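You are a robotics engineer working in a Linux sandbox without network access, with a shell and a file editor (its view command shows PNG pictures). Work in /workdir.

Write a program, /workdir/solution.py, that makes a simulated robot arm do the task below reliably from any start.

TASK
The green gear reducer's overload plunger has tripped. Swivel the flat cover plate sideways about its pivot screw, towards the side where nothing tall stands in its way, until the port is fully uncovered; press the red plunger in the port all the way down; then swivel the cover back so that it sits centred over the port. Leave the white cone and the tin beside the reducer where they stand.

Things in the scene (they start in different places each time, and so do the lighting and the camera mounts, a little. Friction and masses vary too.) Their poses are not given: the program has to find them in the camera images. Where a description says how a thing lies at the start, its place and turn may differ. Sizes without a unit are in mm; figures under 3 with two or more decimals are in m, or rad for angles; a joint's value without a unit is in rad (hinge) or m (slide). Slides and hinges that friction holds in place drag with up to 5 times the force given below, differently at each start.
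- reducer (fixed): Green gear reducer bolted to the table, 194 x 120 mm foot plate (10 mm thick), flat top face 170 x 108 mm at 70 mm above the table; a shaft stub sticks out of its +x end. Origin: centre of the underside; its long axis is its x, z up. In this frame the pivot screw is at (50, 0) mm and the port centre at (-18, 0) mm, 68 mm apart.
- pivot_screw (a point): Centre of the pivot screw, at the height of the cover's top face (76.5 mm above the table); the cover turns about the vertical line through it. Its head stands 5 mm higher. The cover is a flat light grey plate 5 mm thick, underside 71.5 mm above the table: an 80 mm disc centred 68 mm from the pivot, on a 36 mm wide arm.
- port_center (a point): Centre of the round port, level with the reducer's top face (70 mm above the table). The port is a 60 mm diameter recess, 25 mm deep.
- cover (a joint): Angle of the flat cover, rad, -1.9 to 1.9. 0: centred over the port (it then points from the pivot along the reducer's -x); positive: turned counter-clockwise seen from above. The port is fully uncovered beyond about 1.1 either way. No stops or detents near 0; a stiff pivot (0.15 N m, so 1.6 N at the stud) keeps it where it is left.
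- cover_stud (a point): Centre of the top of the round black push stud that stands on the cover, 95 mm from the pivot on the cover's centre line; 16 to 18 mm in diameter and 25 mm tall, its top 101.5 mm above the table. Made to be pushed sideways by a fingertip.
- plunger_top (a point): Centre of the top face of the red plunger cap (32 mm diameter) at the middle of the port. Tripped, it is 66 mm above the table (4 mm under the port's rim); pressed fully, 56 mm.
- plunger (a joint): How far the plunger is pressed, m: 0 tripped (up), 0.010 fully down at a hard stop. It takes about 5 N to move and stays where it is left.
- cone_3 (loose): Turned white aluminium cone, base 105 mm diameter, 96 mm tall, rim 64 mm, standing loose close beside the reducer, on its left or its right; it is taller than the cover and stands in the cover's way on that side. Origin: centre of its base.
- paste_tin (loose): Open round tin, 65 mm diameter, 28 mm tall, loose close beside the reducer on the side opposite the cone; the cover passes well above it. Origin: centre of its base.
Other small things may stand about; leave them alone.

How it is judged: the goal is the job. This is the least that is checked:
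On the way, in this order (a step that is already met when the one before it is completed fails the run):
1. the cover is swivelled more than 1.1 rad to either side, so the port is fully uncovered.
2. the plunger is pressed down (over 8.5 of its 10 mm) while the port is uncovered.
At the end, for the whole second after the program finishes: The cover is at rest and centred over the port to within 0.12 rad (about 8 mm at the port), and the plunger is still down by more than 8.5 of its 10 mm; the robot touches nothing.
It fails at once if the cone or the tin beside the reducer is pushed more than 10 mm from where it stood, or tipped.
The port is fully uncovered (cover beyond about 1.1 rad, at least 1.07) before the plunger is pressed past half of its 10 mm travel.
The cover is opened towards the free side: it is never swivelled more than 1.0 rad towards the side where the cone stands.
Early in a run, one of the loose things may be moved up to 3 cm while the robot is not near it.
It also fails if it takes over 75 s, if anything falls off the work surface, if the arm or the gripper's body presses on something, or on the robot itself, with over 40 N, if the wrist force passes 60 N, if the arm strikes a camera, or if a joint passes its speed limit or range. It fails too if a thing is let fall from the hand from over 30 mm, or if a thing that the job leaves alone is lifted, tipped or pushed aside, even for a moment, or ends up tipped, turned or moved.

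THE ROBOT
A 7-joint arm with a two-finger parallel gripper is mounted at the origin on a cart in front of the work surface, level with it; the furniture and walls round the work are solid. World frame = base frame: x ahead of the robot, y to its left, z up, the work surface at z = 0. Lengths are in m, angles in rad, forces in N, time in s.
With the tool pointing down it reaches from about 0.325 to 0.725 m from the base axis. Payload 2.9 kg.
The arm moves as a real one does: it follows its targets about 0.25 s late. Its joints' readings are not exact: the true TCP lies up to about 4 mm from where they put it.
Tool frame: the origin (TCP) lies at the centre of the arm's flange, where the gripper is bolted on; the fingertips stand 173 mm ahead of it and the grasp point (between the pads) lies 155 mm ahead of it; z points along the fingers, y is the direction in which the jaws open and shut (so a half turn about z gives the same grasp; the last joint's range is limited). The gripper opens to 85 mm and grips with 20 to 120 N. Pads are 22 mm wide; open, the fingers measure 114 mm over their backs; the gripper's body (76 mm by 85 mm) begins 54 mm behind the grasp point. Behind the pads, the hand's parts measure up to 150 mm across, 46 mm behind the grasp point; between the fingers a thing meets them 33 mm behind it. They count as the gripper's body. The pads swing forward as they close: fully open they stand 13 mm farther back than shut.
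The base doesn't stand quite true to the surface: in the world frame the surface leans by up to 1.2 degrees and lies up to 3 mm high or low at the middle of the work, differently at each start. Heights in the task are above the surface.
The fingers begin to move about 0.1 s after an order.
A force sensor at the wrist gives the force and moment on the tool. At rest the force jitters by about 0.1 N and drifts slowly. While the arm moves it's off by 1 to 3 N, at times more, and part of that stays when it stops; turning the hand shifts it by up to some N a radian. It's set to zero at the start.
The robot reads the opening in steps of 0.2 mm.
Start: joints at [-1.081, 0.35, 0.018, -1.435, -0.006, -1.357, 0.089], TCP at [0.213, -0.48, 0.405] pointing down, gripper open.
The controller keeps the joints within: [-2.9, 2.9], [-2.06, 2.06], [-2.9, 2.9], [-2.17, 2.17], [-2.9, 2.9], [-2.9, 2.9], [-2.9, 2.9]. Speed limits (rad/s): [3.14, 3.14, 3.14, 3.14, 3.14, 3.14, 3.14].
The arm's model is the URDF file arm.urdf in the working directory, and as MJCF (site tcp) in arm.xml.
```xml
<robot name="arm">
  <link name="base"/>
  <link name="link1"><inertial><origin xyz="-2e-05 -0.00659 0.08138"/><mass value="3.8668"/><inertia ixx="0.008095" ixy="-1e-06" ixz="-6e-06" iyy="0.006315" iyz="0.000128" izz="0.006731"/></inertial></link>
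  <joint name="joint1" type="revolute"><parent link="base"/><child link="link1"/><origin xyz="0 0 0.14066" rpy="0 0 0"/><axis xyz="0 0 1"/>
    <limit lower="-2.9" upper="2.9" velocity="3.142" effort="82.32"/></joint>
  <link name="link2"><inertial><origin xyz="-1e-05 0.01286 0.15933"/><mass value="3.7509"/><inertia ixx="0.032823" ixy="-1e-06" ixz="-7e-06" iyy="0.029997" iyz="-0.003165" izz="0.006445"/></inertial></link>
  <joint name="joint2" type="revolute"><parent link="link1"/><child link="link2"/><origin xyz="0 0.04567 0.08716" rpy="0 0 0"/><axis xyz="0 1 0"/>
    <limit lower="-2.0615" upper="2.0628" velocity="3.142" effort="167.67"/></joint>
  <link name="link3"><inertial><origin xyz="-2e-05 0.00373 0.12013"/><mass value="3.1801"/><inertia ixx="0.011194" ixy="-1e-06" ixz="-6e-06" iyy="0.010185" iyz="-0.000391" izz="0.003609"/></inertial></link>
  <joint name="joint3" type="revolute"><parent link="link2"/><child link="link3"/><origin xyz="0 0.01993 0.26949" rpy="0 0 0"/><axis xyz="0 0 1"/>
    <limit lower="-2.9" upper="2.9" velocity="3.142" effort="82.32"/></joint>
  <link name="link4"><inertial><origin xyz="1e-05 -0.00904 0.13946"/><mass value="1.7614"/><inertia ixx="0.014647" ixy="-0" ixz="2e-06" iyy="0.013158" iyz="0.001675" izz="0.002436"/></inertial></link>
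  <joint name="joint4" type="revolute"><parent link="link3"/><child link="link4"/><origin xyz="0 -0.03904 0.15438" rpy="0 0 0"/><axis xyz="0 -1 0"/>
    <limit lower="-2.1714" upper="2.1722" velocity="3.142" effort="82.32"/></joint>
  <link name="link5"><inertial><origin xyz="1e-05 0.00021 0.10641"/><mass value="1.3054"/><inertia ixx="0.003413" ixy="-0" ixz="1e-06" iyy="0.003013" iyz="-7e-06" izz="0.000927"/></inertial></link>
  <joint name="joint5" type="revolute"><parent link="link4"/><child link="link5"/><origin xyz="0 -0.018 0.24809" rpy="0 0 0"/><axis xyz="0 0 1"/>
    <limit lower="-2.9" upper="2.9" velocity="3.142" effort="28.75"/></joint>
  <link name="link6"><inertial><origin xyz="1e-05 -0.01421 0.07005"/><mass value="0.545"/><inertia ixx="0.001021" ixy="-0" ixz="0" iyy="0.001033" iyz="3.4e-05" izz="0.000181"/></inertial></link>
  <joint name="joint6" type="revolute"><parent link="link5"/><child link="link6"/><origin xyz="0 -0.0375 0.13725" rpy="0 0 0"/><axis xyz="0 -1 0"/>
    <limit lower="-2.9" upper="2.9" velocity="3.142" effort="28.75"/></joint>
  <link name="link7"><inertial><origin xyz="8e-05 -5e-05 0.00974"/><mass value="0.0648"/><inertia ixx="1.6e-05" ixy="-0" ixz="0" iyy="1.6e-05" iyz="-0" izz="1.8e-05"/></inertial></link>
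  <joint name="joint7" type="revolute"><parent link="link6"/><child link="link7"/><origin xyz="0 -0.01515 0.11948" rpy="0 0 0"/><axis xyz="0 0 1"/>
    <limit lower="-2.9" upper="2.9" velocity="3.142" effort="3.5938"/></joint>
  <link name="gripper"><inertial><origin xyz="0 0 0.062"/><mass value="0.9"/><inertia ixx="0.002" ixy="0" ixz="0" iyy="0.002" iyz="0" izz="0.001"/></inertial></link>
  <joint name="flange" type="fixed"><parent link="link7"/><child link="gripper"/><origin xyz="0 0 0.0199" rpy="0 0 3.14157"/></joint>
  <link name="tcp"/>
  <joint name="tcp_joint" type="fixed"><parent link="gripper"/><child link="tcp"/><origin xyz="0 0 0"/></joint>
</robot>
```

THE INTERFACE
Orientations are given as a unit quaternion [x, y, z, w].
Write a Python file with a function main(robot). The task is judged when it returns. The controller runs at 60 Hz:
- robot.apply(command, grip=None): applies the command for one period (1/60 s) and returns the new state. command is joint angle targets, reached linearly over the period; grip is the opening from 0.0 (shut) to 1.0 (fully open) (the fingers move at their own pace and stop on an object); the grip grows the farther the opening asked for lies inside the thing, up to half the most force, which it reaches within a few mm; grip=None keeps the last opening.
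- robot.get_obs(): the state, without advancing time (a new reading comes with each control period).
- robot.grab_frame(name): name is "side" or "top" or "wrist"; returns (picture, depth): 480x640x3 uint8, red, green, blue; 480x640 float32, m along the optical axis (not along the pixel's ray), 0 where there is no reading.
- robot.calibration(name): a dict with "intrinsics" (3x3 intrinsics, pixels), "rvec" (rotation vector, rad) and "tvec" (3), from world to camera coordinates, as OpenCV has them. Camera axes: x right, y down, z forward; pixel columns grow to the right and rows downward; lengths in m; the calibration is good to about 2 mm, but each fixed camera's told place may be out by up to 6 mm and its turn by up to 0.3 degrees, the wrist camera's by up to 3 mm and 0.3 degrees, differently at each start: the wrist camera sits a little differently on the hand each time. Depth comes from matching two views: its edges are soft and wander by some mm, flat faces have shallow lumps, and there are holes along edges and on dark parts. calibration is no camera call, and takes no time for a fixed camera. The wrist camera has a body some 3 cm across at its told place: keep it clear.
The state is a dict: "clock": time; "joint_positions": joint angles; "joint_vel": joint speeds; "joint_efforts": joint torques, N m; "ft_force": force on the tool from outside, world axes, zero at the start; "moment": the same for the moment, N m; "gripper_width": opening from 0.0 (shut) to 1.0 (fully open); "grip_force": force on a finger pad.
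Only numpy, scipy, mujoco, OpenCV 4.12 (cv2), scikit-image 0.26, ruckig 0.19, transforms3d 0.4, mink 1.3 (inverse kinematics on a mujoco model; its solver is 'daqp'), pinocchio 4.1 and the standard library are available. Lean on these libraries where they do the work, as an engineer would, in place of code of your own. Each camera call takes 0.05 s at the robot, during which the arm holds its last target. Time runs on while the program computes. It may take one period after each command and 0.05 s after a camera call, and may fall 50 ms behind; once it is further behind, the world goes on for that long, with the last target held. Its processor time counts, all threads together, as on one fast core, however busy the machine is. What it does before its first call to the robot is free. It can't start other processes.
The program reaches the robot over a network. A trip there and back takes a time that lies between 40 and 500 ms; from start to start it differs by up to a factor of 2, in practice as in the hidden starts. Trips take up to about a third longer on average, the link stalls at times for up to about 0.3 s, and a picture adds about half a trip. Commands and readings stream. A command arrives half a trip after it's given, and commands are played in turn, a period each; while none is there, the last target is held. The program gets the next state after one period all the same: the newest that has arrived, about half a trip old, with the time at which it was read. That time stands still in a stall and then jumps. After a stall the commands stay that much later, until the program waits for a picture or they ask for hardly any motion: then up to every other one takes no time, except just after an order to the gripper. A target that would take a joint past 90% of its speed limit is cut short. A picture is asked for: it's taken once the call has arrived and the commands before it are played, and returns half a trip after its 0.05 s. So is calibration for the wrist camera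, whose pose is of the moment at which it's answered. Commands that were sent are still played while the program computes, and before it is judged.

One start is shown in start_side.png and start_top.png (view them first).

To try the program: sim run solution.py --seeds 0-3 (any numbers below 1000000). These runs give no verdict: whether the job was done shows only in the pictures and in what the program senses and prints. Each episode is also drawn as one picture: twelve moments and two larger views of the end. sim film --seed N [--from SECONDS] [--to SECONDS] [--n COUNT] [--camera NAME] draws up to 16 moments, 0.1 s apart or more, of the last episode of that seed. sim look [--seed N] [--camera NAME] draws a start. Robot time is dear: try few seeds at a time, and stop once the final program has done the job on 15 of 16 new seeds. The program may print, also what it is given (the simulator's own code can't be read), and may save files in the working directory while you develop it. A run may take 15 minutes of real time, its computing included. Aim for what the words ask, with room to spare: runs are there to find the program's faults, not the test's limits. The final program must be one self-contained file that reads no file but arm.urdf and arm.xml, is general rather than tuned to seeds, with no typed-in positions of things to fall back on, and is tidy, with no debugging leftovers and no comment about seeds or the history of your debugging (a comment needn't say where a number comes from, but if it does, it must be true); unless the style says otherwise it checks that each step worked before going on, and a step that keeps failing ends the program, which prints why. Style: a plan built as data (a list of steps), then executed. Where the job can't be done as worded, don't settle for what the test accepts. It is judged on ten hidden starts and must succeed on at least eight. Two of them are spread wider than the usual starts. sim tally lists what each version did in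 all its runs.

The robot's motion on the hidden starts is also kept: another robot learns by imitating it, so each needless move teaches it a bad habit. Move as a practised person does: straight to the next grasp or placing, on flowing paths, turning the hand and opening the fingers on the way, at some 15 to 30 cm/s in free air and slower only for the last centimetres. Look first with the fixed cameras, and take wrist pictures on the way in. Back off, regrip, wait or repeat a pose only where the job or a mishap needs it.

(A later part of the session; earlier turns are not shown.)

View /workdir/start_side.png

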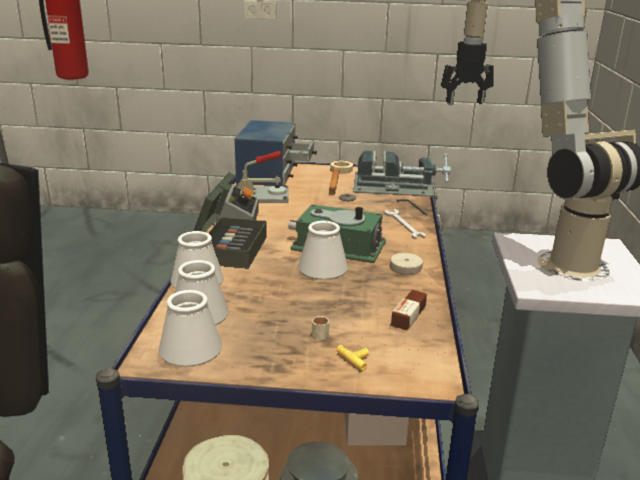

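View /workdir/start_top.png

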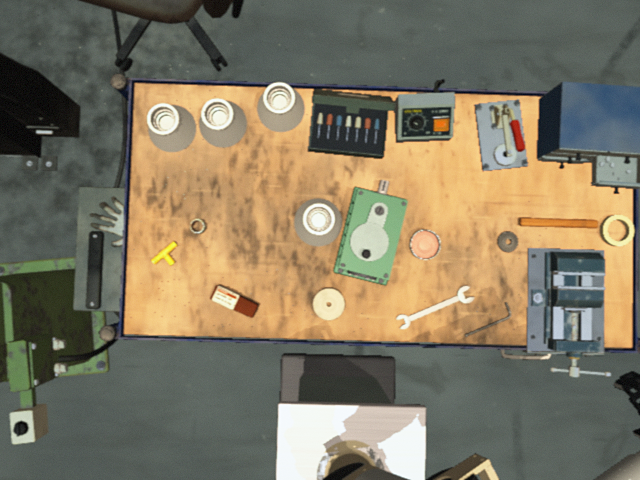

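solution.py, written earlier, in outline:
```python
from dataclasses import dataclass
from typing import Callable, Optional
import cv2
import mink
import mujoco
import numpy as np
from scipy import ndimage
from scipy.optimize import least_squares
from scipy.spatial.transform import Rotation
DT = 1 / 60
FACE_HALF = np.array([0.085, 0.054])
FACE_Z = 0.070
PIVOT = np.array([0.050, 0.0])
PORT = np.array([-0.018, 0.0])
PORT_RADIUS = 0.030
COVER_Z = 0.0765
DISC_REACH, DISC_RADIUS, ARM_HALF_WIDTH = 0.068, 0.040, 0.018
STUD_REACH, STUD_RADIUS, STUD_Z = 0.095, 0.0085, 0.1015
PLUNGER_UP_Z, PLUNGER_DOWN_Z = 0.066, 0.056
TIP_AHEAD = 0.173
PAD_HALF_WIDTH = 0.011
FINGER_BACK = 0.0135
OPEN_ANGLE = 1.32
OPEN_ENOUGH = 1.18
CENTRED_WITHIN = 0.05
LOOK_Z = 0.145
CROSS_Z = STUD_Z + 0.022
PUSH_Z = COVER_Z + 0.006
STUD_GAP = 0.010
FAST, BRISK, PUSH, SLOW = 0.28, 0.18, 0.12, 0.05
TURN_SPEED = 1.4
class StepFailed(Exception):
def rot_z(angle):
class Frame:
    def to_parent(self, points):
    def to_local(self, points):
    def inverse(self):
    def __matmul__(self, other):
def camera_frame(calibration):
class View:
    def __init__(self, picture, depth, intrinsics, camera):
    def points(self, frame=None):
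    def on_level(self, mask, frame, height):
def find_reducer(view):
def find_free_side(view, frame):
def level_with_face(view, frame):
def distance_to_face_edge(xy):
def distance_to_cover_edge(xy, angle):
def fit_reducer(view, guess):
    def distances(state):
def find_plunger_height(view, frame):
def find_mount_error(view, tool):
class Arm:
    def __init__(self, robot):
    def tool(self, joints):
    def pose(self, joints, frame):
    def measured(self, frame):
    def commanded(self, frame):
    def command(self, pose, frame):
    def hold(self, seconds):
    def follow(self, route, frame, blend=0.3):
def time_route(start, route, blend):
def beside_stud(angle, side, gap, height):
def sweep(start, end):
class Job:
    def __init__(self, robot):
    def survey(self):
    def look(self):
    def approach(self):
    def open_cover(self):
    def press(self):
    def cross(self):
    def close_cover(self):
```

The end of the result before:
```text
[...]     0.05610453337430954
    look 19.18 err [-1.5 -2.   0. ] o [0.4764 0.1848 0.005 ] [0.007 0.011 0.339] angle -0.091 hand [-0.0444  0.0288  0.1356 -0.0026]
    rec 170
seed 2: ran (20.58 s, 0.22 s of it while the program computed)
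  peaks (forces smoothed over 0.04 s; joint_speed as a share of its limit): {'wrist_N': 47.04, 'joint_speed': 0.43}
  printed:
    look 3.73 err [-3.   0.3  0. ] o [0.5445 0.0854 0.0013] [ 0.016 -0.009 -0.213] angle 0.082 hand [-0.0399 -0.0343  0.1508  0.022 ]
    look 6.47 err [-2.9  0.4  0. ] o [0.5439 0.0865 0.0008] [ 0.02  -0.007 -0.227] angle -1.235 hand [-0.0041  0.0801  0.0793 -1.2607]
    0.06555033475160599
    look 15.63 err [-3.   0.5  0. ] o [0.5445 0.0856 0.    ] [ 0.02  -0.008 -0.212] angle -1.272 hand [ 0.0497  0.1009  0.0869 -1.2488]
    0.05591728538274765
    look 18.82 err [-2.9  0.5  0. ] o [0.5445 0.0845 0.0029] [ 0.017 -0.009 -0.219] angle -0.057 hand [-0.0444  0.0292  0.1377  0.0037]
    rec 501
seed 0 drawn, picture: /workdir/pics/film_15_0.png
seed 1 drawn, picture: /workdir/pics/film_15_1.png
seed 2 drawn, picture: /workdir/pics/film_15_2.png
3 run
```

View /workdir/pics/film_15_0.png

```bash
cd /workdir; cat > dev/f.py <<'E'
import sys;sys.path.insert(0,'.')
import pickle
from solution import *
np.set_printoptions(precision=1,suppress=True,linewidth=220)
class R:
    def get_obs(s):return {'joint_positions':np.zeros(7)}
A=Arm(R())
d=pickle.load(open('data/r%s.pkl'%sys.argv[1],'rb'));F=Frame(*d['note'])
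pi=[p[3] for p in d['pics']];print(pi,[p[2]['clock'] for p in d['pics']])
k=np.array([1e3,1e3,1e3,100])
for i in range(int(sys.argv[2]),min(int(sys.argv[3]),len(d['log'])),int(sys.argv[4])):
    q,o=d['log'][i];print(i,'%.2f'%o['clock'],A.pose(q,F)*k,A.pose(o['joint_positions'],F)*k,o['ft_force']@F.rotation,'%.3f'%o['gripper_width'])
cv2.imwrite('pics/a.png',np.hstack([p[1][0][...,::-1] for p in d['pics'][2:]]))
E
python dev/f.py 973 180 1100 6; python dev/f.py 170 440 800 8;
```

View /workdir/pics/a.png

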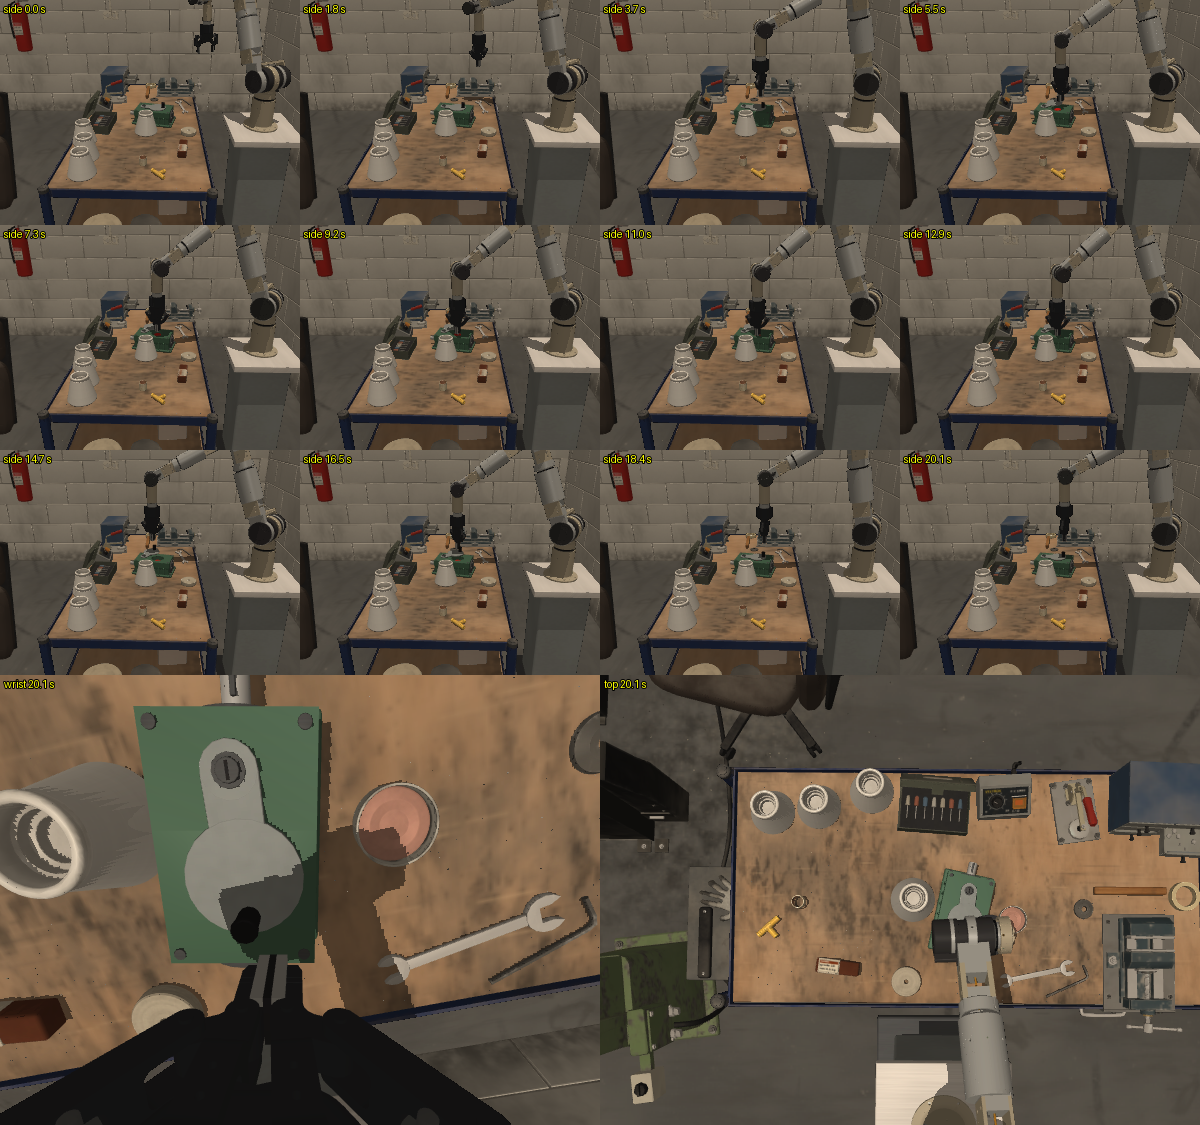

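```text
[0, 186, 330, 874, 1052] [0.2667, 3.5917, 6.2083, 15.5, 18.7167]
180 3.29 [-42.   33.  139.3  -2.3] [-40.6  29.1 140.3  -3. ] [-1.  -0.2 -0.2] 0.000
186 3.61 [-41.9  33.  139.3  -2.3] [-41.3  28.8 139.3  -3.2] [-1.3 -0.3 -0.8] 0.000
192 3.71 [-42.   33.1 138.5  -2.3] [-41.7  31.  139.3  -2.7] [-1.1 -0.9 -0.1] 0.000
198 3.78 [-42.7  34.2 130.9  -2.1] [-41.9  33.2 139.2  -2.3] [-0.8 -0.7  0.1] 0.000
204 3.91 [-43.4  35.4 117.5  -1.8] [-41.6  34.  139.4  -1.7] [-0.8 -0.1 -0.1] 0.000
210 4.01 [-43.4  35.6 105.1  -1.8] [-41.7  33.7 137.6  -1.9] [-1.3 -0.2  0.1] 0.000
216 4.10 [-43.4  35.6  93.2  -1.8] [-41.6  34.9 133.9  -1.7] [-0.5 -0.9  0.9] 0.000
222 4.21 [-43.5  32.3  84.5  -1.5] [-42.7  36.3 123.3  -1.9] [-0.1 -0.6  0.7] 0.000
228 4.31 [-44.4  22.7  82.2   3. ] [-43.   36.  111.6  -2. ] [-0.9 -0.2 -0.4] 0.000
234 4.41 [-45.8  10.8  82.1  13.8] [-43.2  35.  100.3  -1.8] [-2.   0.6 -0.2] 0.000
240 4.50 [-46.2  -1.2  82.1  26.1] [-43.6  32.   92.3  -0.7] [-0.8 -0.5 -0.9] 0.000
246 4.61 [-45.  -13.1  82.   38.4] [-44.6  26.   86.9   3.9] [-0.8  0.6 -0.2] 0.000
252 4.71 [-42.4 -24.8  81.9  50.7] [-45.2  22.7  84.3  11.6] [-3.4  9.2  6.1] -0.000
258 4.81 [-38.4 -36.   81.9  63. ] [-46.3  12.2  82.   21.2] [-3.9  4.8  5.7] -0.000
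264 4.90 [-33.1 -46.7  81.8  75.3] [-46.8   1.6  80.9  31.3] [-3.9  4.8  6.8] -0.000
270 5.01 [-26.5 -56.7  81.8  87.6] [-45.7 -11.   80.4  43.8] [-7.4  3.6  4.8] -0.000
276 5.09 [-18.7 -65.8  81.7  99.9] [-43.9 -21.   80.4  53.7] [-10.2   3.    3. ] -0.000
282 5.20 [-10.2 -73.6  81.7 111.8] [-40.4 -33.   79.6  67.1] [-6.4  2.   5. ] -0.000
288 5.28 [ -3.4 -78.7  81.7 120.5] [-36.5 -42.   79.3  77.2] [-7.1  1.5  5.5] -0.000
294 5.41 [  1.1 -81.6  81.7 126. ] [-28.6 -55.   78.9  92.3] [-9.5  2.1  4.4] -0.000
300 5.51 [  4.8 -83.7  81.7 130.4] [-20.7 -64.7  78.9 103.2] [-6.8  0.6  6.1] -0.000
306 5.61 [  6.2 -84.5  81.7 132.1] [-14.1 -71.3  78.9 112.6] [-6.7  2.1  6.1] -0.000
312 5.71 [  6.3 -84.5  81.7 132.1] [ -8.6 -75.9  78.9 120. ] [-5.6  0.6  6.6] -0.000
318 5.81 [  6.3 -84.5  81.7 132.1] [ -4.5 -79.1  78.9 126.1] [-5.9  1.4  6.2] -0.000
324 5.91 [  6.3 -84.5  81.7 132.1] [ -2.  -80.9  78.9 129.6] [-6.   1.1  6. ] -0.000
330 6.22 [  6.3 -84.5  81.7 132.1] [  0.3 -82.4  78.9 132.7] [-6.5  1.3  5.5] -0.000
336 6.32 [  6.1 -83.8  81.7 132.1] [  0.4 -82.5  78.9 132.9] [-6.5  1.4  5.5] -0.000
342 6.42 [  3.8 -76.   81.8 131.5] [  0.5 -82.6  78.9 133. ] [-6.3  2.2  4.7] -0.000
348 6.53 [ -0.8 -60.   81.9 130.4] [  0.6 -82.7  78.8 133. ] [-6.   2.2  4.4] -0.000
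354 6.62 [ -5.7 -42.7  82.1 129.2] [  0.6 -82.3  78.9 131.5] [-6.3 -2.1  3.9] -0.000
360 6.72 [-10.7 -25.4  82.3 128. ] [  0.6 -81.5  78.8 129.7] [-2.4 -3.2  0.3] -0.000
366 6.82 [-15.3  -9.3  82.1 126.9] [  0.2 -69.9  79.6 129.6] [-0.4 -2.8 -0.1] 0.000
372 6.91 [-17.7  -1.   79.6 126.3] [ -1.9 -54.7  80.2 129.6] [-1.8 -1.7  1. ] 0.000
378 7.03 [-18.    0.   75.  126.3] [ -6.9 -34.   80.4 128.9] [-1.  -1.7  0.2] 0.000
384 7.12 [-18.    0.   71.7 126.3] [-10.8 -19.8  80.1 128. ] [-1.7 -1.2  1.2] 0.000
390 7.22 [-18.    0.   71.  126.3] [-13.9  -9.6  78.2 127.4] [-1.  -1.2 -0.1] 0.000
396 7.32 [-18.    0.   71.  126.3] [-16.1  -4.5  76.  126.8] [-0.8 -1.6 -0. ] 0.000
402 7.42 [-18.    0.   71.  126.3] [-17.3  -1.5  74.4 126.3] [-1.4 -1.9  0.1] 0.000
408 7.53 [-18.    0.   71.  126.3] [-17.4  -0.8  73.5 126.2] [-0.7 -1.8 -0.2] 0.000
414 7.62 [-18.    0.   71.  126.3] [-17.4  -0.6  73.2 126.2] [-0.8 -1.9 -0.2] 0.000
420 7.71 [-18.    0.   71.  126.3] [-17.4  -0.5  73.  126.2] [-0.9 -1.8  0.1] 0.000
426 7.82 [-18.    0.   70.8 126.3] [-17.6  -0.3  72.3 126.2] [-0.7 -1.6 -0.2] 0.000
432 7.92 [-18.    0.   70.3 126.3] [-17.8  -0.2  71.7 126.2] [-0.8 -1.5  0.2] 0.000
438 8.03 [-18.    0.   69.8 126.3] [-17.9  -0.1  71.3 126.2] [-0.8 -1.9 -0.1] 0.000
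444 8.12 [-18.    0.   69.3 126.3] [-17.9  -0.1  70.9 126.2] [-0.9 -1.8  0.1] 0.000
450 8.22 [-18.    0.   68.8 126.3] [-18.   -0.   70.5 126.2] [-0.9 -1.8  0.2] 0.000
456 8.31 [-18.    0.   68.3 126.3] [-18.   -0.   70.1 126.2] [-1.  -2.   0.2] 0.000
462 8.42 [-18.    0.   67.8 126.3] [-18.   -0.   69.6 126.3] [-1.1 -2.   0.3] 0.000
468 8.53 [-18.    0.   67.3 126.3] [-18.    0.   69.1 126.3] [-1.1 -1.8  0. ] 0.000
474 8.62 [-18.    0.   66.8 126.3] [-18.    0.   68.6 126.3] [-0.9 -2.3 -0. ] 0.000
480 8.71 [-18.    0.   66.3 126.3] [-18.    0.   68.2 126.3] [-0.9 -2.2  0.3] 0.000
486 8.82 [-18.    0.   65.8 126.3] [-18.   -0.   67.6 126.3] [-1.  -1.9 -0.2] 0.000
492 8.90 [-18.    0.   65.3 126.3] [-18.    0.   67.2 126.3] [-1. -2. -0.] 0.000
498 9.03 [-18.    0.   64.8 126.3] [-18.   -0.   66.6 126.3] [-1.1 -2.1  0.3] 0.000
504 9.12 [-18.    0.   64.3 126.3] [-18.   -0.   66.1 126.3] [-1.2 -2.3  0.1] 0.000
510 9.22 [-18.    0.   63.8 126.3] [-18.   -0.   65.6 126.3] [-1.2 -2.2 -0.1] 0.000
516 9.32 [-18.    0.   63.3 126.3] [-18.   -0.   65.1 126.3] [-1.  -2.1  0.1] 0.000
522 9.43 [-18.    0.   62.8 126.3] [-18.   -0.   64.6 126.3] [-1.  -1.9  0.3] 0.000
528 9.53 [-18.    0.   62.3 126.3] [-18.   -0.   64.3 126.3] [-1.4 -1.8  3.2] -0.000
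534 9.62 [-18.    0.   61.8 126.3] [-18.   -0.   64.2 126.3] [-1.4 -1.6  4.8] -0.000
540 9.72 [-18.    0.   61.3 126.3] [-17.9  -0.   64.2 126.3] [-3.3 -1.7  9.4] -0.000
546 9.82 [-18.    0.   60.8 126.3] [-17.9  -0.   64.1 126.3] [-3.8 -1.6 11.9] -0.000
552 9.93 [-18.    0.   60.3 126.3] [-17.9  -0.   63.7 126.3] [-3.7 -1.6 11.7] -0.000
558 10.03 [-18.    0.   59.8 126.3] [-17.9  -0.   63.2 126.3] [-3.9 -1.5 11.5] -0.000
564 10.12 [-18.    0.   59.3 126.3] [-17.9  -0.   62.7 126.3] [-3.7 -1.4 11.7] -0.000
570 10.22 [-18.    0.   58.8 126.3] [-17.9  -0.   62.2 126.3] [-4.  -1.5 11.9] -0.000
576 10.32 [-18.    0.   58.3 126.3] [-17.9  -0.   61.7 126.3] [-3.6 -1.6 11.9] -0.000
582 10.43 [-18.    0.   57.8 126.3] [-17.9  -0.   61.2 126.3] [-3.6 -1.5 11.9] -0.000
588 10.53 [-18.    0.   57.3 126.3] [-17.9  -0.   60.7 126.3] [-3.7 -1.5 11.9] -0.000
594 10.62 [-18.    0.   56.8 126.3] [-17.9  -0.   60.2 126.3] [-3.5 -1.6 11.9] -0.000
600 10.72 [-18.    0.   56.3 126.3] [-17.9  -0.   59.7 126.3] [-3.6 -1.6 12.2] -0.000
606 10.82 [-18.    0.   55.8 126.3] [-17.9  -0.   59.2 126.3] [-3.7 -1.8 11.9] -0.000
612 10.91 [-18.    0.   55.3 126.3] [-17.9  -0.   58.8 126.3] [-3.5 -1.6 11.9] -0.000
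618 11.03 [-18.    0.   54.8 126.3] [-17.9  -0.   58.2 126.3] [-3.6 -1.6 11.9] -0.000
624 11.12 [-18.    0.   54.3 126.3] [-17.9  -0.   57.7 126.3] [-3.9 -1.7 11.7] -0.000
630 11.22 [-18.    0.   53.8 126.3] [-18.   -0.   57.2 126.3] [-3.8 -1.5 11.6] -0.000
636 11.32 [-18.    0.   53.3 126.3] [-18.   -0.   56.7 126.3] [-4.2 -1.8 11.6] -0.000
642 11.43 [-18.    0.   52.8 126.3] [-18.   -0.   56.2 126.3] [-3.8 -1.9 11.2] -0.000
648 11.53 [-18.    0.   52.3 126.3] [-18.   -0.   55.7 126.3] [-3.9 -1.8 11.4] -0.000
654 11.62 [-18.    0.   51.8 126.3] [-18.   -0.   55.2 126.3] [-4.  -1.8 11.8] -0.000
660 11.72 [-18.    0.   51.3 126.3] [-17.9  -0.   54.9 126.3] [-4.6 -1.5 14.3] -0.000
666 11.82 [-18.    0.   50.8 126.3] [-17.9  -0.   54.8 126.3] [-5.9 -1.4 18.3] -0.000
672 11.93 [-18.    0.   50.3 126.3] [-17.9  -0.1  54.8 126.3] [-7.3 -1.2 22.4] -0.000
678 12.03 [-18.    0.   49.8 126.3] [-17.9  -0.1  54.7 126.3] [-8.6 -1.  25.9] -0.000
684 12.12 [-18.    0.   49.3 126.3] [-17.8  -0.1  54.7 126.3] [-9.6 -1.3 31. ] -0.000
690 12.22 [-18.    0.   49.1 126.3] [-17.8  -0.1  54.6 126.4] [-11.   -1.1  34.9] -0.000
696 12.32 [-18.    0.   49.1 126.3] [-17.8  -0.1  54.6 126.4] [-12.   -1.3  38.2] -0.000
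702 12.41 [-18.    0.   49.1 126.3] [-17.8  -0.   54.6 126.4] [-13.2  -1.6  41.7] 0.000
708 12.52 [-18.    0.   49.1 126.3] [-17.8  -0.   54.5 126.5] [-13.8  -1.7  44.3] 0.000
714 12.62 [-18.    0.   49.1 126.3] [-17.8  -0.   54.5 126.5] [-14.2  -1.9  45.6] 0.000
720 12.71 [-18.    0.   49.1 126.3] [-17.8  -0.   54.5 126.5] [-14.3  -1.9  46.1] 0.000
726 12.82 [-18.    0.   49.1 126.3] [-17.8  -0.   54.5 126.5] [-14.4  -1.9  46.3] 0.000
732 12.93 [-18.    0.   49.1 126.3] [-17.8  -0.   54.5 126.5] [-14.5  -1.9  46.4] 0.000
738 13.03 [-18.    0.   49.1 126.3] [-17.8  -0.   54.5 126.5] [-14.5  -2.   46.5] 0.000
744 13.12 [-18.    0.   49.1 126.3] [-17.8  -0.   54.5 126.5] [-14.5  -2.   46.5] 0.000
750 13.22 [-18.    0.   49.1 126.3] [-17.8  -0.   54.5 126.5] [-14.5  -2.   46.6] 0.000
756 13.32 [-18.    0.   51.4 126.3] [-17.8  -0.   54.5 126.5] [-14.5  -2.   46.5] 0.000
762 13.43 [-18.    0.   63.  126.3] [-17.8  -0.   54.5 126.5] [-14.5  -2.   46.5] 0.000
768 13.52 [-18.   -0.   80.6 126.3] [-17.8  -0.   54.5 126.5] [-14.5  -1.9  46.6] 0.000
774 13.62 [-17.7  -2.8  96.4 126.3] [-17.9  -0.   54.7 126.8] [-7.4 -2.  22.8] 0.000
780 13.72 [-16.4 -14.7 105.2 126.3] [-20.8  -0.2  57.4 126.8] [-2.3 -1.6 -1.7] 0.000
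786 13.82 [-14.6 -31.8 110.1 126.3] [-20.9  -0.5  70.4 126.8] [-2.1 -2.7 -0.4] 0.000
792 13.91 [-12.7 -49.  114.8 126.3] [-18.7  -0.8  82.4 127.2] [-1.7 -1.9  0.3] 0.000
798 14.03 [-10.6 -66.1 119.5 126.3] [-16.3 -11.3  95.5 127.1] [-2.  -2.4  0.3] 0.000
804 14.10 [ -4.1 -79.8 122.7 126.3] [-15.3 -20.9 101.4 127.1] [-1.6 -1.1  1.5] 0.000
810 14.22 [ 10.6 -87.1 123.5 126.3] [-13.1 -39.7 109.2 127.1] [-0.8 -1.2 -0.3] 0.000
816 14.31 [ 27.7 -92.6 123.5 126.3] [-10.8 -52.7 113.5 127.1] [-1.6 -1.3  0.2] 0.000
822 14.43 [ 43.4 -97.6 122.5 126.3] [ -4.  -68.2 120.5 126.7] [-1.7 -2.3 -0.1] 0.000
828 14.53 [  51.  -100.   115.7  126.3] [  7.  -77.3 122.9 126.5] [-0.8 -1.4  0.7] 0.000
834 14.62 [  51.7 -100.2  104.2  126.3] [ 20.  -86.  123.9 126.3] [-1.2 -2.6  0. ] 0.000
840 14.72 [  51.7 -100.2   92.5  126.3] [ 32.8 -93.1 122.6 126.1] [-0.8 -3.1  0.7] 0.000
846 14.82 [  51.7 -100.2   84.3  126.3] [ 41.8 -97.9 118.1 126. ] [-0.1 -1.6  0.8] 0.000
852 14.92 [  51.7 -100.2   82.5  126.3] [  45.5 -101.3  109.5  125.7] [-0.9 -3.  -0.6] 0.000
858 15.03 [  51.7 -100.2   82.5  126.3] [  50.4 -102.5  100.2  125.6] [-1.3 -2.5 -0.7] 0.000
864 15.12 [  51.7 -100.2   82.5  126.3] [  52.8 -102.5   93.9  125.7] [-1.  -1.7  0.3] 0.000
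870 15.22 [  51.7 -100.2   82.5  126.3] [  52.6 -102.    88.5  125.8] [-0.8 -2.  -0.3] 0.000
876 15.55 [  51.7 -100.2   82.5  126.3] [ 52.3 -96.7  83.2 126.9] [-1.  -2.4 -0.2] 0.000
882 15.64 [ 50.4 -99.4  82.4 126.4] [ 52.  -97.4  82.9 126.8] [-0.5 -2.2 -0.1] 0.000
888 15.72 [ 43.6 -96.1  81.9 124.6] [ 52.  -97.   82.8 126.8] [-0.7 -1.2  0.1] 0.000
894 15.84 [ 32.5 -93.1  81.6 116.1] [ 51.7 -98.1  82.4 126.7] [-0.7 -1.8  0.1] 0.000
900 15.93 [ 20.9 -90.1  81.6 103.9] [ 50.1 -98.1  80.9 126.4] [-0.3 -1.8 -0.4] 0.000
906 16.05 [  9.8 -85.8  81.6  91.6] [ 43.5 -96.8  79.  123.3] [-0.2 -2.8  0.2] 0.000
912 16.15 [ -0.8 -80.2  81.6  79.3] [ 38.3 -96.6  79.6 116.7] [ 6.5 -2.5 -4.9] -0.000
918 16.25 [-10.6 -73.3  81.6  67. ] [ 28.6 -94.9  79.6 107.3] [ 6.7 -3.3 -4. ] -0.000
924 16.35 [-19.5 -65.3  81.6  54.7] [ 18.2 -91.9  79.7  96.5] [ 6.3 -3.6 -4.3] -0.000
930 16.40 [-27.3 -56.3  81.6  42.4] [ 13.1 -90.   79.8  90.7] [ 4.6 -4.1 -3.1] -0.000
936 16.55 [-33.9 -46.3  81.6  30.1] [ -1.6 -83.4  80.3  72.9] [ 4.2 -3.9 -3.4] -0.000
942 16.64 [-39.1 -36.2  81.6  18.4] [ -9.  -78.2  80.3  63.5] [ 5.2 -3.9 -3.1] -0.000
948 16.74 [-42.1 -28.8  81.6  10.2] [-16.1 -72.4  80.3  53.5] [ 4.5 -4.3 -3.1] -0.000
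954 16.84 [-43.7 -23.9  81.6   4.8] [-23.2 -65.1  80.3  42.6] [ 4.5 -5.5 -2.6] -0.000
960 16.95 [-44.7 -20.3  81.6   1. ] [-30.2 -56.1  80.2  30.6] [ 2.2 -7.5 -2.2] -0.000
966 17.05 [-44.9 -19.3  81.6  -0. ] [-35.2 -48.1  80.2  20.8] [ 1.8 -7.4 -0.7] -0.000
972 17.13 [-44.9 -19.3  81.6  -0. ] [-38.2 -42.4  80.2  14.1] [ 0.4 -6.4  0.6] -0.000
978 17.25 [-44.9 -19.3  81.6  -0. ] [-41.  -36.1  80.2   7. ] [ 0.5 -7.  -0.5] -0.000
984 17.34 [-44.9 -19.3  81.6  -0. ] [-42.2 -33.   80.2   3.5] [ 0.7 -7.  -1.5] -0.000
990 17.44 [-44.9 -19.3  81.6  -0. ] [-42.8 -31.2  80.2   1.4] [ 0.7 -7.1 -1.6] -0.000
996 17.55 [-44.9 -20.1  82.   -0. ] [-43.2 -30.2  80.2   0.2] [ 0.7 -6.6 -1.5] -0.000
1002 17.62 [-44.9 -25.   86.2  -0. ] [-43.3 -29.9  80.2  -0.2] [ 0.7 -6.6 -1.5] -0.000
1008 17.74 [-44.9 -28.9  98.8  -0. ] [-43.4 -29.8  80.2  -0.5] [ 0.6 -6.7 -1.7] -0.000
1014 17.82 [-44.9 -29.3 116.3  -0. ] [-43.4 -29.7  80.4  -0.6] [ 1.  -6.6 -4.8] -0.000
1020 17.95 [-44.9 -29.3 133.4  -0. ] [-46.5 -29.7  83.8  -0.9] [-0.5 -1.6 -1.2] -0.000
1026 18.05 [-44.9 -29.3 142.8  -0. ] [-48.6 -30.2  94.   -0.8] [-1.8 -0.6 -0.2] 0.000
1032 18.14 [-44.9 -29.3 144.1  -0. ] [-46.8 -29.8 107.3  -0.5] [-2.5 -1.  -0.2] 0.000
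1038 18.25 [-44.9 -29.3 144.1  -0. ] [-46.4 -28.5 122.1  -0.1] [-2.  -1.7 -0.4] 0.000
1044 18.35 [-44.9 -29.3 144.1  -0. ] [-46.1 -26.4 132.2   0.5] [-0.8  0.1  1. ] 0.000
1050 18.38 [-44.9 -29.3 144.1  -0. ] [-45.9 -26.1 134.    0.6] [-0.6  0.5  1.3] 0.000
[0, 219, 366, 907, 1083] [0.2833, 4.2, 6.9083, 16.25, 19.4083]
440 8.24 [ -18.    -0.    71.  -124.7] [ -17.4    2.8   73.7 -124.5] [-0.   0.5 -0.2] 0.000
448 8.38 [ -18.    -0.    71.  -124.7] [ -17.7    3.4   72.7 -124. ] [-0.1  0.   0.6] 0.000
456 8.48 [ -18.    -0.    71.  -124.7] [ -17.7    3.8   72.4 -123.9] [ 0.3  0.6 -0.3] 0.000
464 8.63 [ -18.    -0.    70.7 -124.7] [ -17.7    1.7   72.2 -124.3] [-0.   0.5  0.2] 0.000
472 8.77 [ -18.    -0.    70.  -124.7] [ -17.6    0.6   72.2 -124.5] [0.1 0.1 0.1] 0.000
480 8.91 [ -18.    -0.    69.3 -124.7] [ -17.6    0.1   72.1 -124.6] [-0.3  0.3 -0. ] 0.000
488 9.04 [ -18.    -0.    68.7 -124.7] [ -17.8   -0.1   71.3 -124.7] [-0.   0.1 -0.1] 0.000
496 9.18 [ -18.    -0.    68.  -124.7] [ -17.9   -0.6   70.2 -124.8] [0.2 0.  0.2] 0.000
504 9.28 [ -18.    -0.    67.3 -124.7] [ -17.9   -1.    69.5 -124.9] [0.2 0.2 0.2] 0.000
512 9.44 [ -18.    -0.    66.7 -124.7] [ -18.    -0.9   68.6 -124.9] [-0.1  0.3  0.3] 0.000
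520 9.57 [ -18.    -0.    66.  -124.7] [ -18.    -0.5   67.9 -124.8] [0.2 0.4 0.5] 0.000
528 9.71 [ -18.    -0.    65.3 -124.7] [ -18.    -0.2   67.2 -124.7] [0.2 0.3 0.4] 0.000
536 9.84 [ -18.    -0.    64.7 -124.7] [ -18.    -0.1   66.6 -124.7] [-0.   0.1  0.5] 0.000
544 9.97 [ -18.    -0.    64.  -124.7] [ -18.    -0.    65.9 -124.6] [-0.2  0.2 -0.1] 0.000
552 10.10 [ -18.    -0.    63.3 -124.7] [ -18.    -0.    65.3 -124.6] [0.2 0.1 0.1] 0.000
560 10.23 [ -18.    -0.    62.7 -124.7] [ -17.9   -0.    64.9 -124.6] [-0.7  0.2  4.3] 0.000
568 10.35 [ -18.    -0.    62.  -124.7] [ -17.9   -0.    64.9 -124.6] [-2.4  0.6  9. ] 0.000
576 10.51 [ -18.    -0.    61.3 -124.7] [ -17.9   -0.1   64.6 -124.6] [-3.3  0.8 11.9] 0.000
584 10.64 [ -18.    -0.    60.7 -124.7] [ -17.9   -0.    64.1 -124.6] [-3.8  0.5 11.7] 0.000
592 10.76 [ -18.    -0.    60.  -124.7] [ -17.9   -0.1   63.5 -124.6] [-3.5  0.7 11.6] 0.000
600 10.90 [ -18.    -0.    59.3 -124.7] [ -17.9   -0.1   62.7 -124.6] [-3.2  0.8 12.1] 0.000
608 11.03 [ -18.    -0.    58.7 -124.7] [ -17.9   -0.1   62.1 -124.6] [-3.5  0.8 11.9] 0.000
616 11.18 [ -18.    -0.    58.  -124.7] [ -17.9   -0.1   61.4 -124.6] [-3.5  0.8 11.8] 0.000
624 11.30 [ -18.    -0.    57.3 -124.7] [ -17.9   -0.1   60.8 -124.6] [-3.6  1.  11.7] 0.000
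632 11.43 [ -18.    -0.    56.7 -124.7] [ -17.9   -0.1   60.1 -124.6] [-3.6  0.2 11.6] 0.000
640 11.57 [ -18.    -0.    56.  -124.7] [ -17.9   -0.1   59.4 -124.6] [-3.4  0.5 11.8] 0.000
648 11.71 [ -18.    -0.    55.3 -124.7] [ -17.9   -0.1   58.7 -124.6] [-3.5  0.3 11.6] 0.000
656 11.84 [ -18.    -0.    54.7 -124.7] [ -17.9   -0.1   58.1 -124.6] [-3.7  0.4 12. ] 0.000
664 11.97 [ -18.    -0.    54.  -124.7] [ -17.9   -0.1   57.4 -124.6] [-3.6  0.1 11.8] 0.000
672 12.11 [ -18.    -0.    53.3 -124.7] [ -17.9   -0.1   56.7 -124.6] [-3.5  0.4 11.6] 0.000
680 12.22 [ -18.    -0.    52.7 -124.7] [ -17.9   -0.1   56.2 -124.6] [-3.3  0.4 12. ] 0.000
688 12.38 [ -18.    -0.    52.  -124.7] [ -17.9   -0.1   55.4 -124.6] [-3.8  0.5 13.6] 0.000
696 12.51 [ -18.    -0.    51.3 -124.7] [ -17.9   -0.1   55.3 -124.6] [-5.3  1.  18.6] 0.000
704 12.62 [ -18.    -0.    50.7 -124.7] [ -17.9   -0.1   55.3 -124.6] [-6.2  1.3 22.4] 0.000
712 12.76 [ -18.    -0.    50.  -124.7] [ -17.9   -0.1   55.2 -124.6] [-7.8  1.7 27.5] 0.000
720 12.90 [ -18.    -0.    49.3 -124.7] [ -17.8   -0.1   55.2 -124.6] [-8.9  1.8 32.3] 0.000
728 13.03 [ -18.    -0.    49.3 -124.7] [ -17.8   -0.1   55.1 -124.6] [-10.4   2.   37.1] 0.000
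736 13.18 [ -18.    -0.    49.3 -124.7] [ -17.8   -0.1   55.  -124.7] [-11.5   2.   42. ] 0.000
744 13.31 [ -18.    -0.    49.3 -124.7] [ -17.8   -0.1   55.  -124.6] [-12.1   2.   44.2] 0.000
752 13.44 [ -18.    -0.    49.3 -124.7] [ -17.8   -0.1   55.  -124.6] [-12.6   2.   45. ] 0.000
760 13.57 [ -18.    -0.    49.3 -124.7] [ -17.8   -0.1   55.  -124.6] [-12.6   2.1  45.3] 0.000
768 13.70 [ -18.    -0.    49.3 -124.7] [ -17.8   -0.1   55.  -124.6] [-12.6   2.1  45.4] 0.000
776 13.82 [ -18.    -0.    49.3 -124.7] [ -17.8   -0.1   55.  -124.6] [-12.6   2.1  45.4] 0.000
784 13.97 [ -18.    -0.    49.3 -124.7] [ -17.8   -0.1   55.  -124.6] [-12.7   2.1  45.4] 0.000
792 14.10 [ -18.    -0.    54.3 -124.7] [ -17.8   -0.1   55.  -124.6] [-12.7   2.2  45.5] 0.000
```

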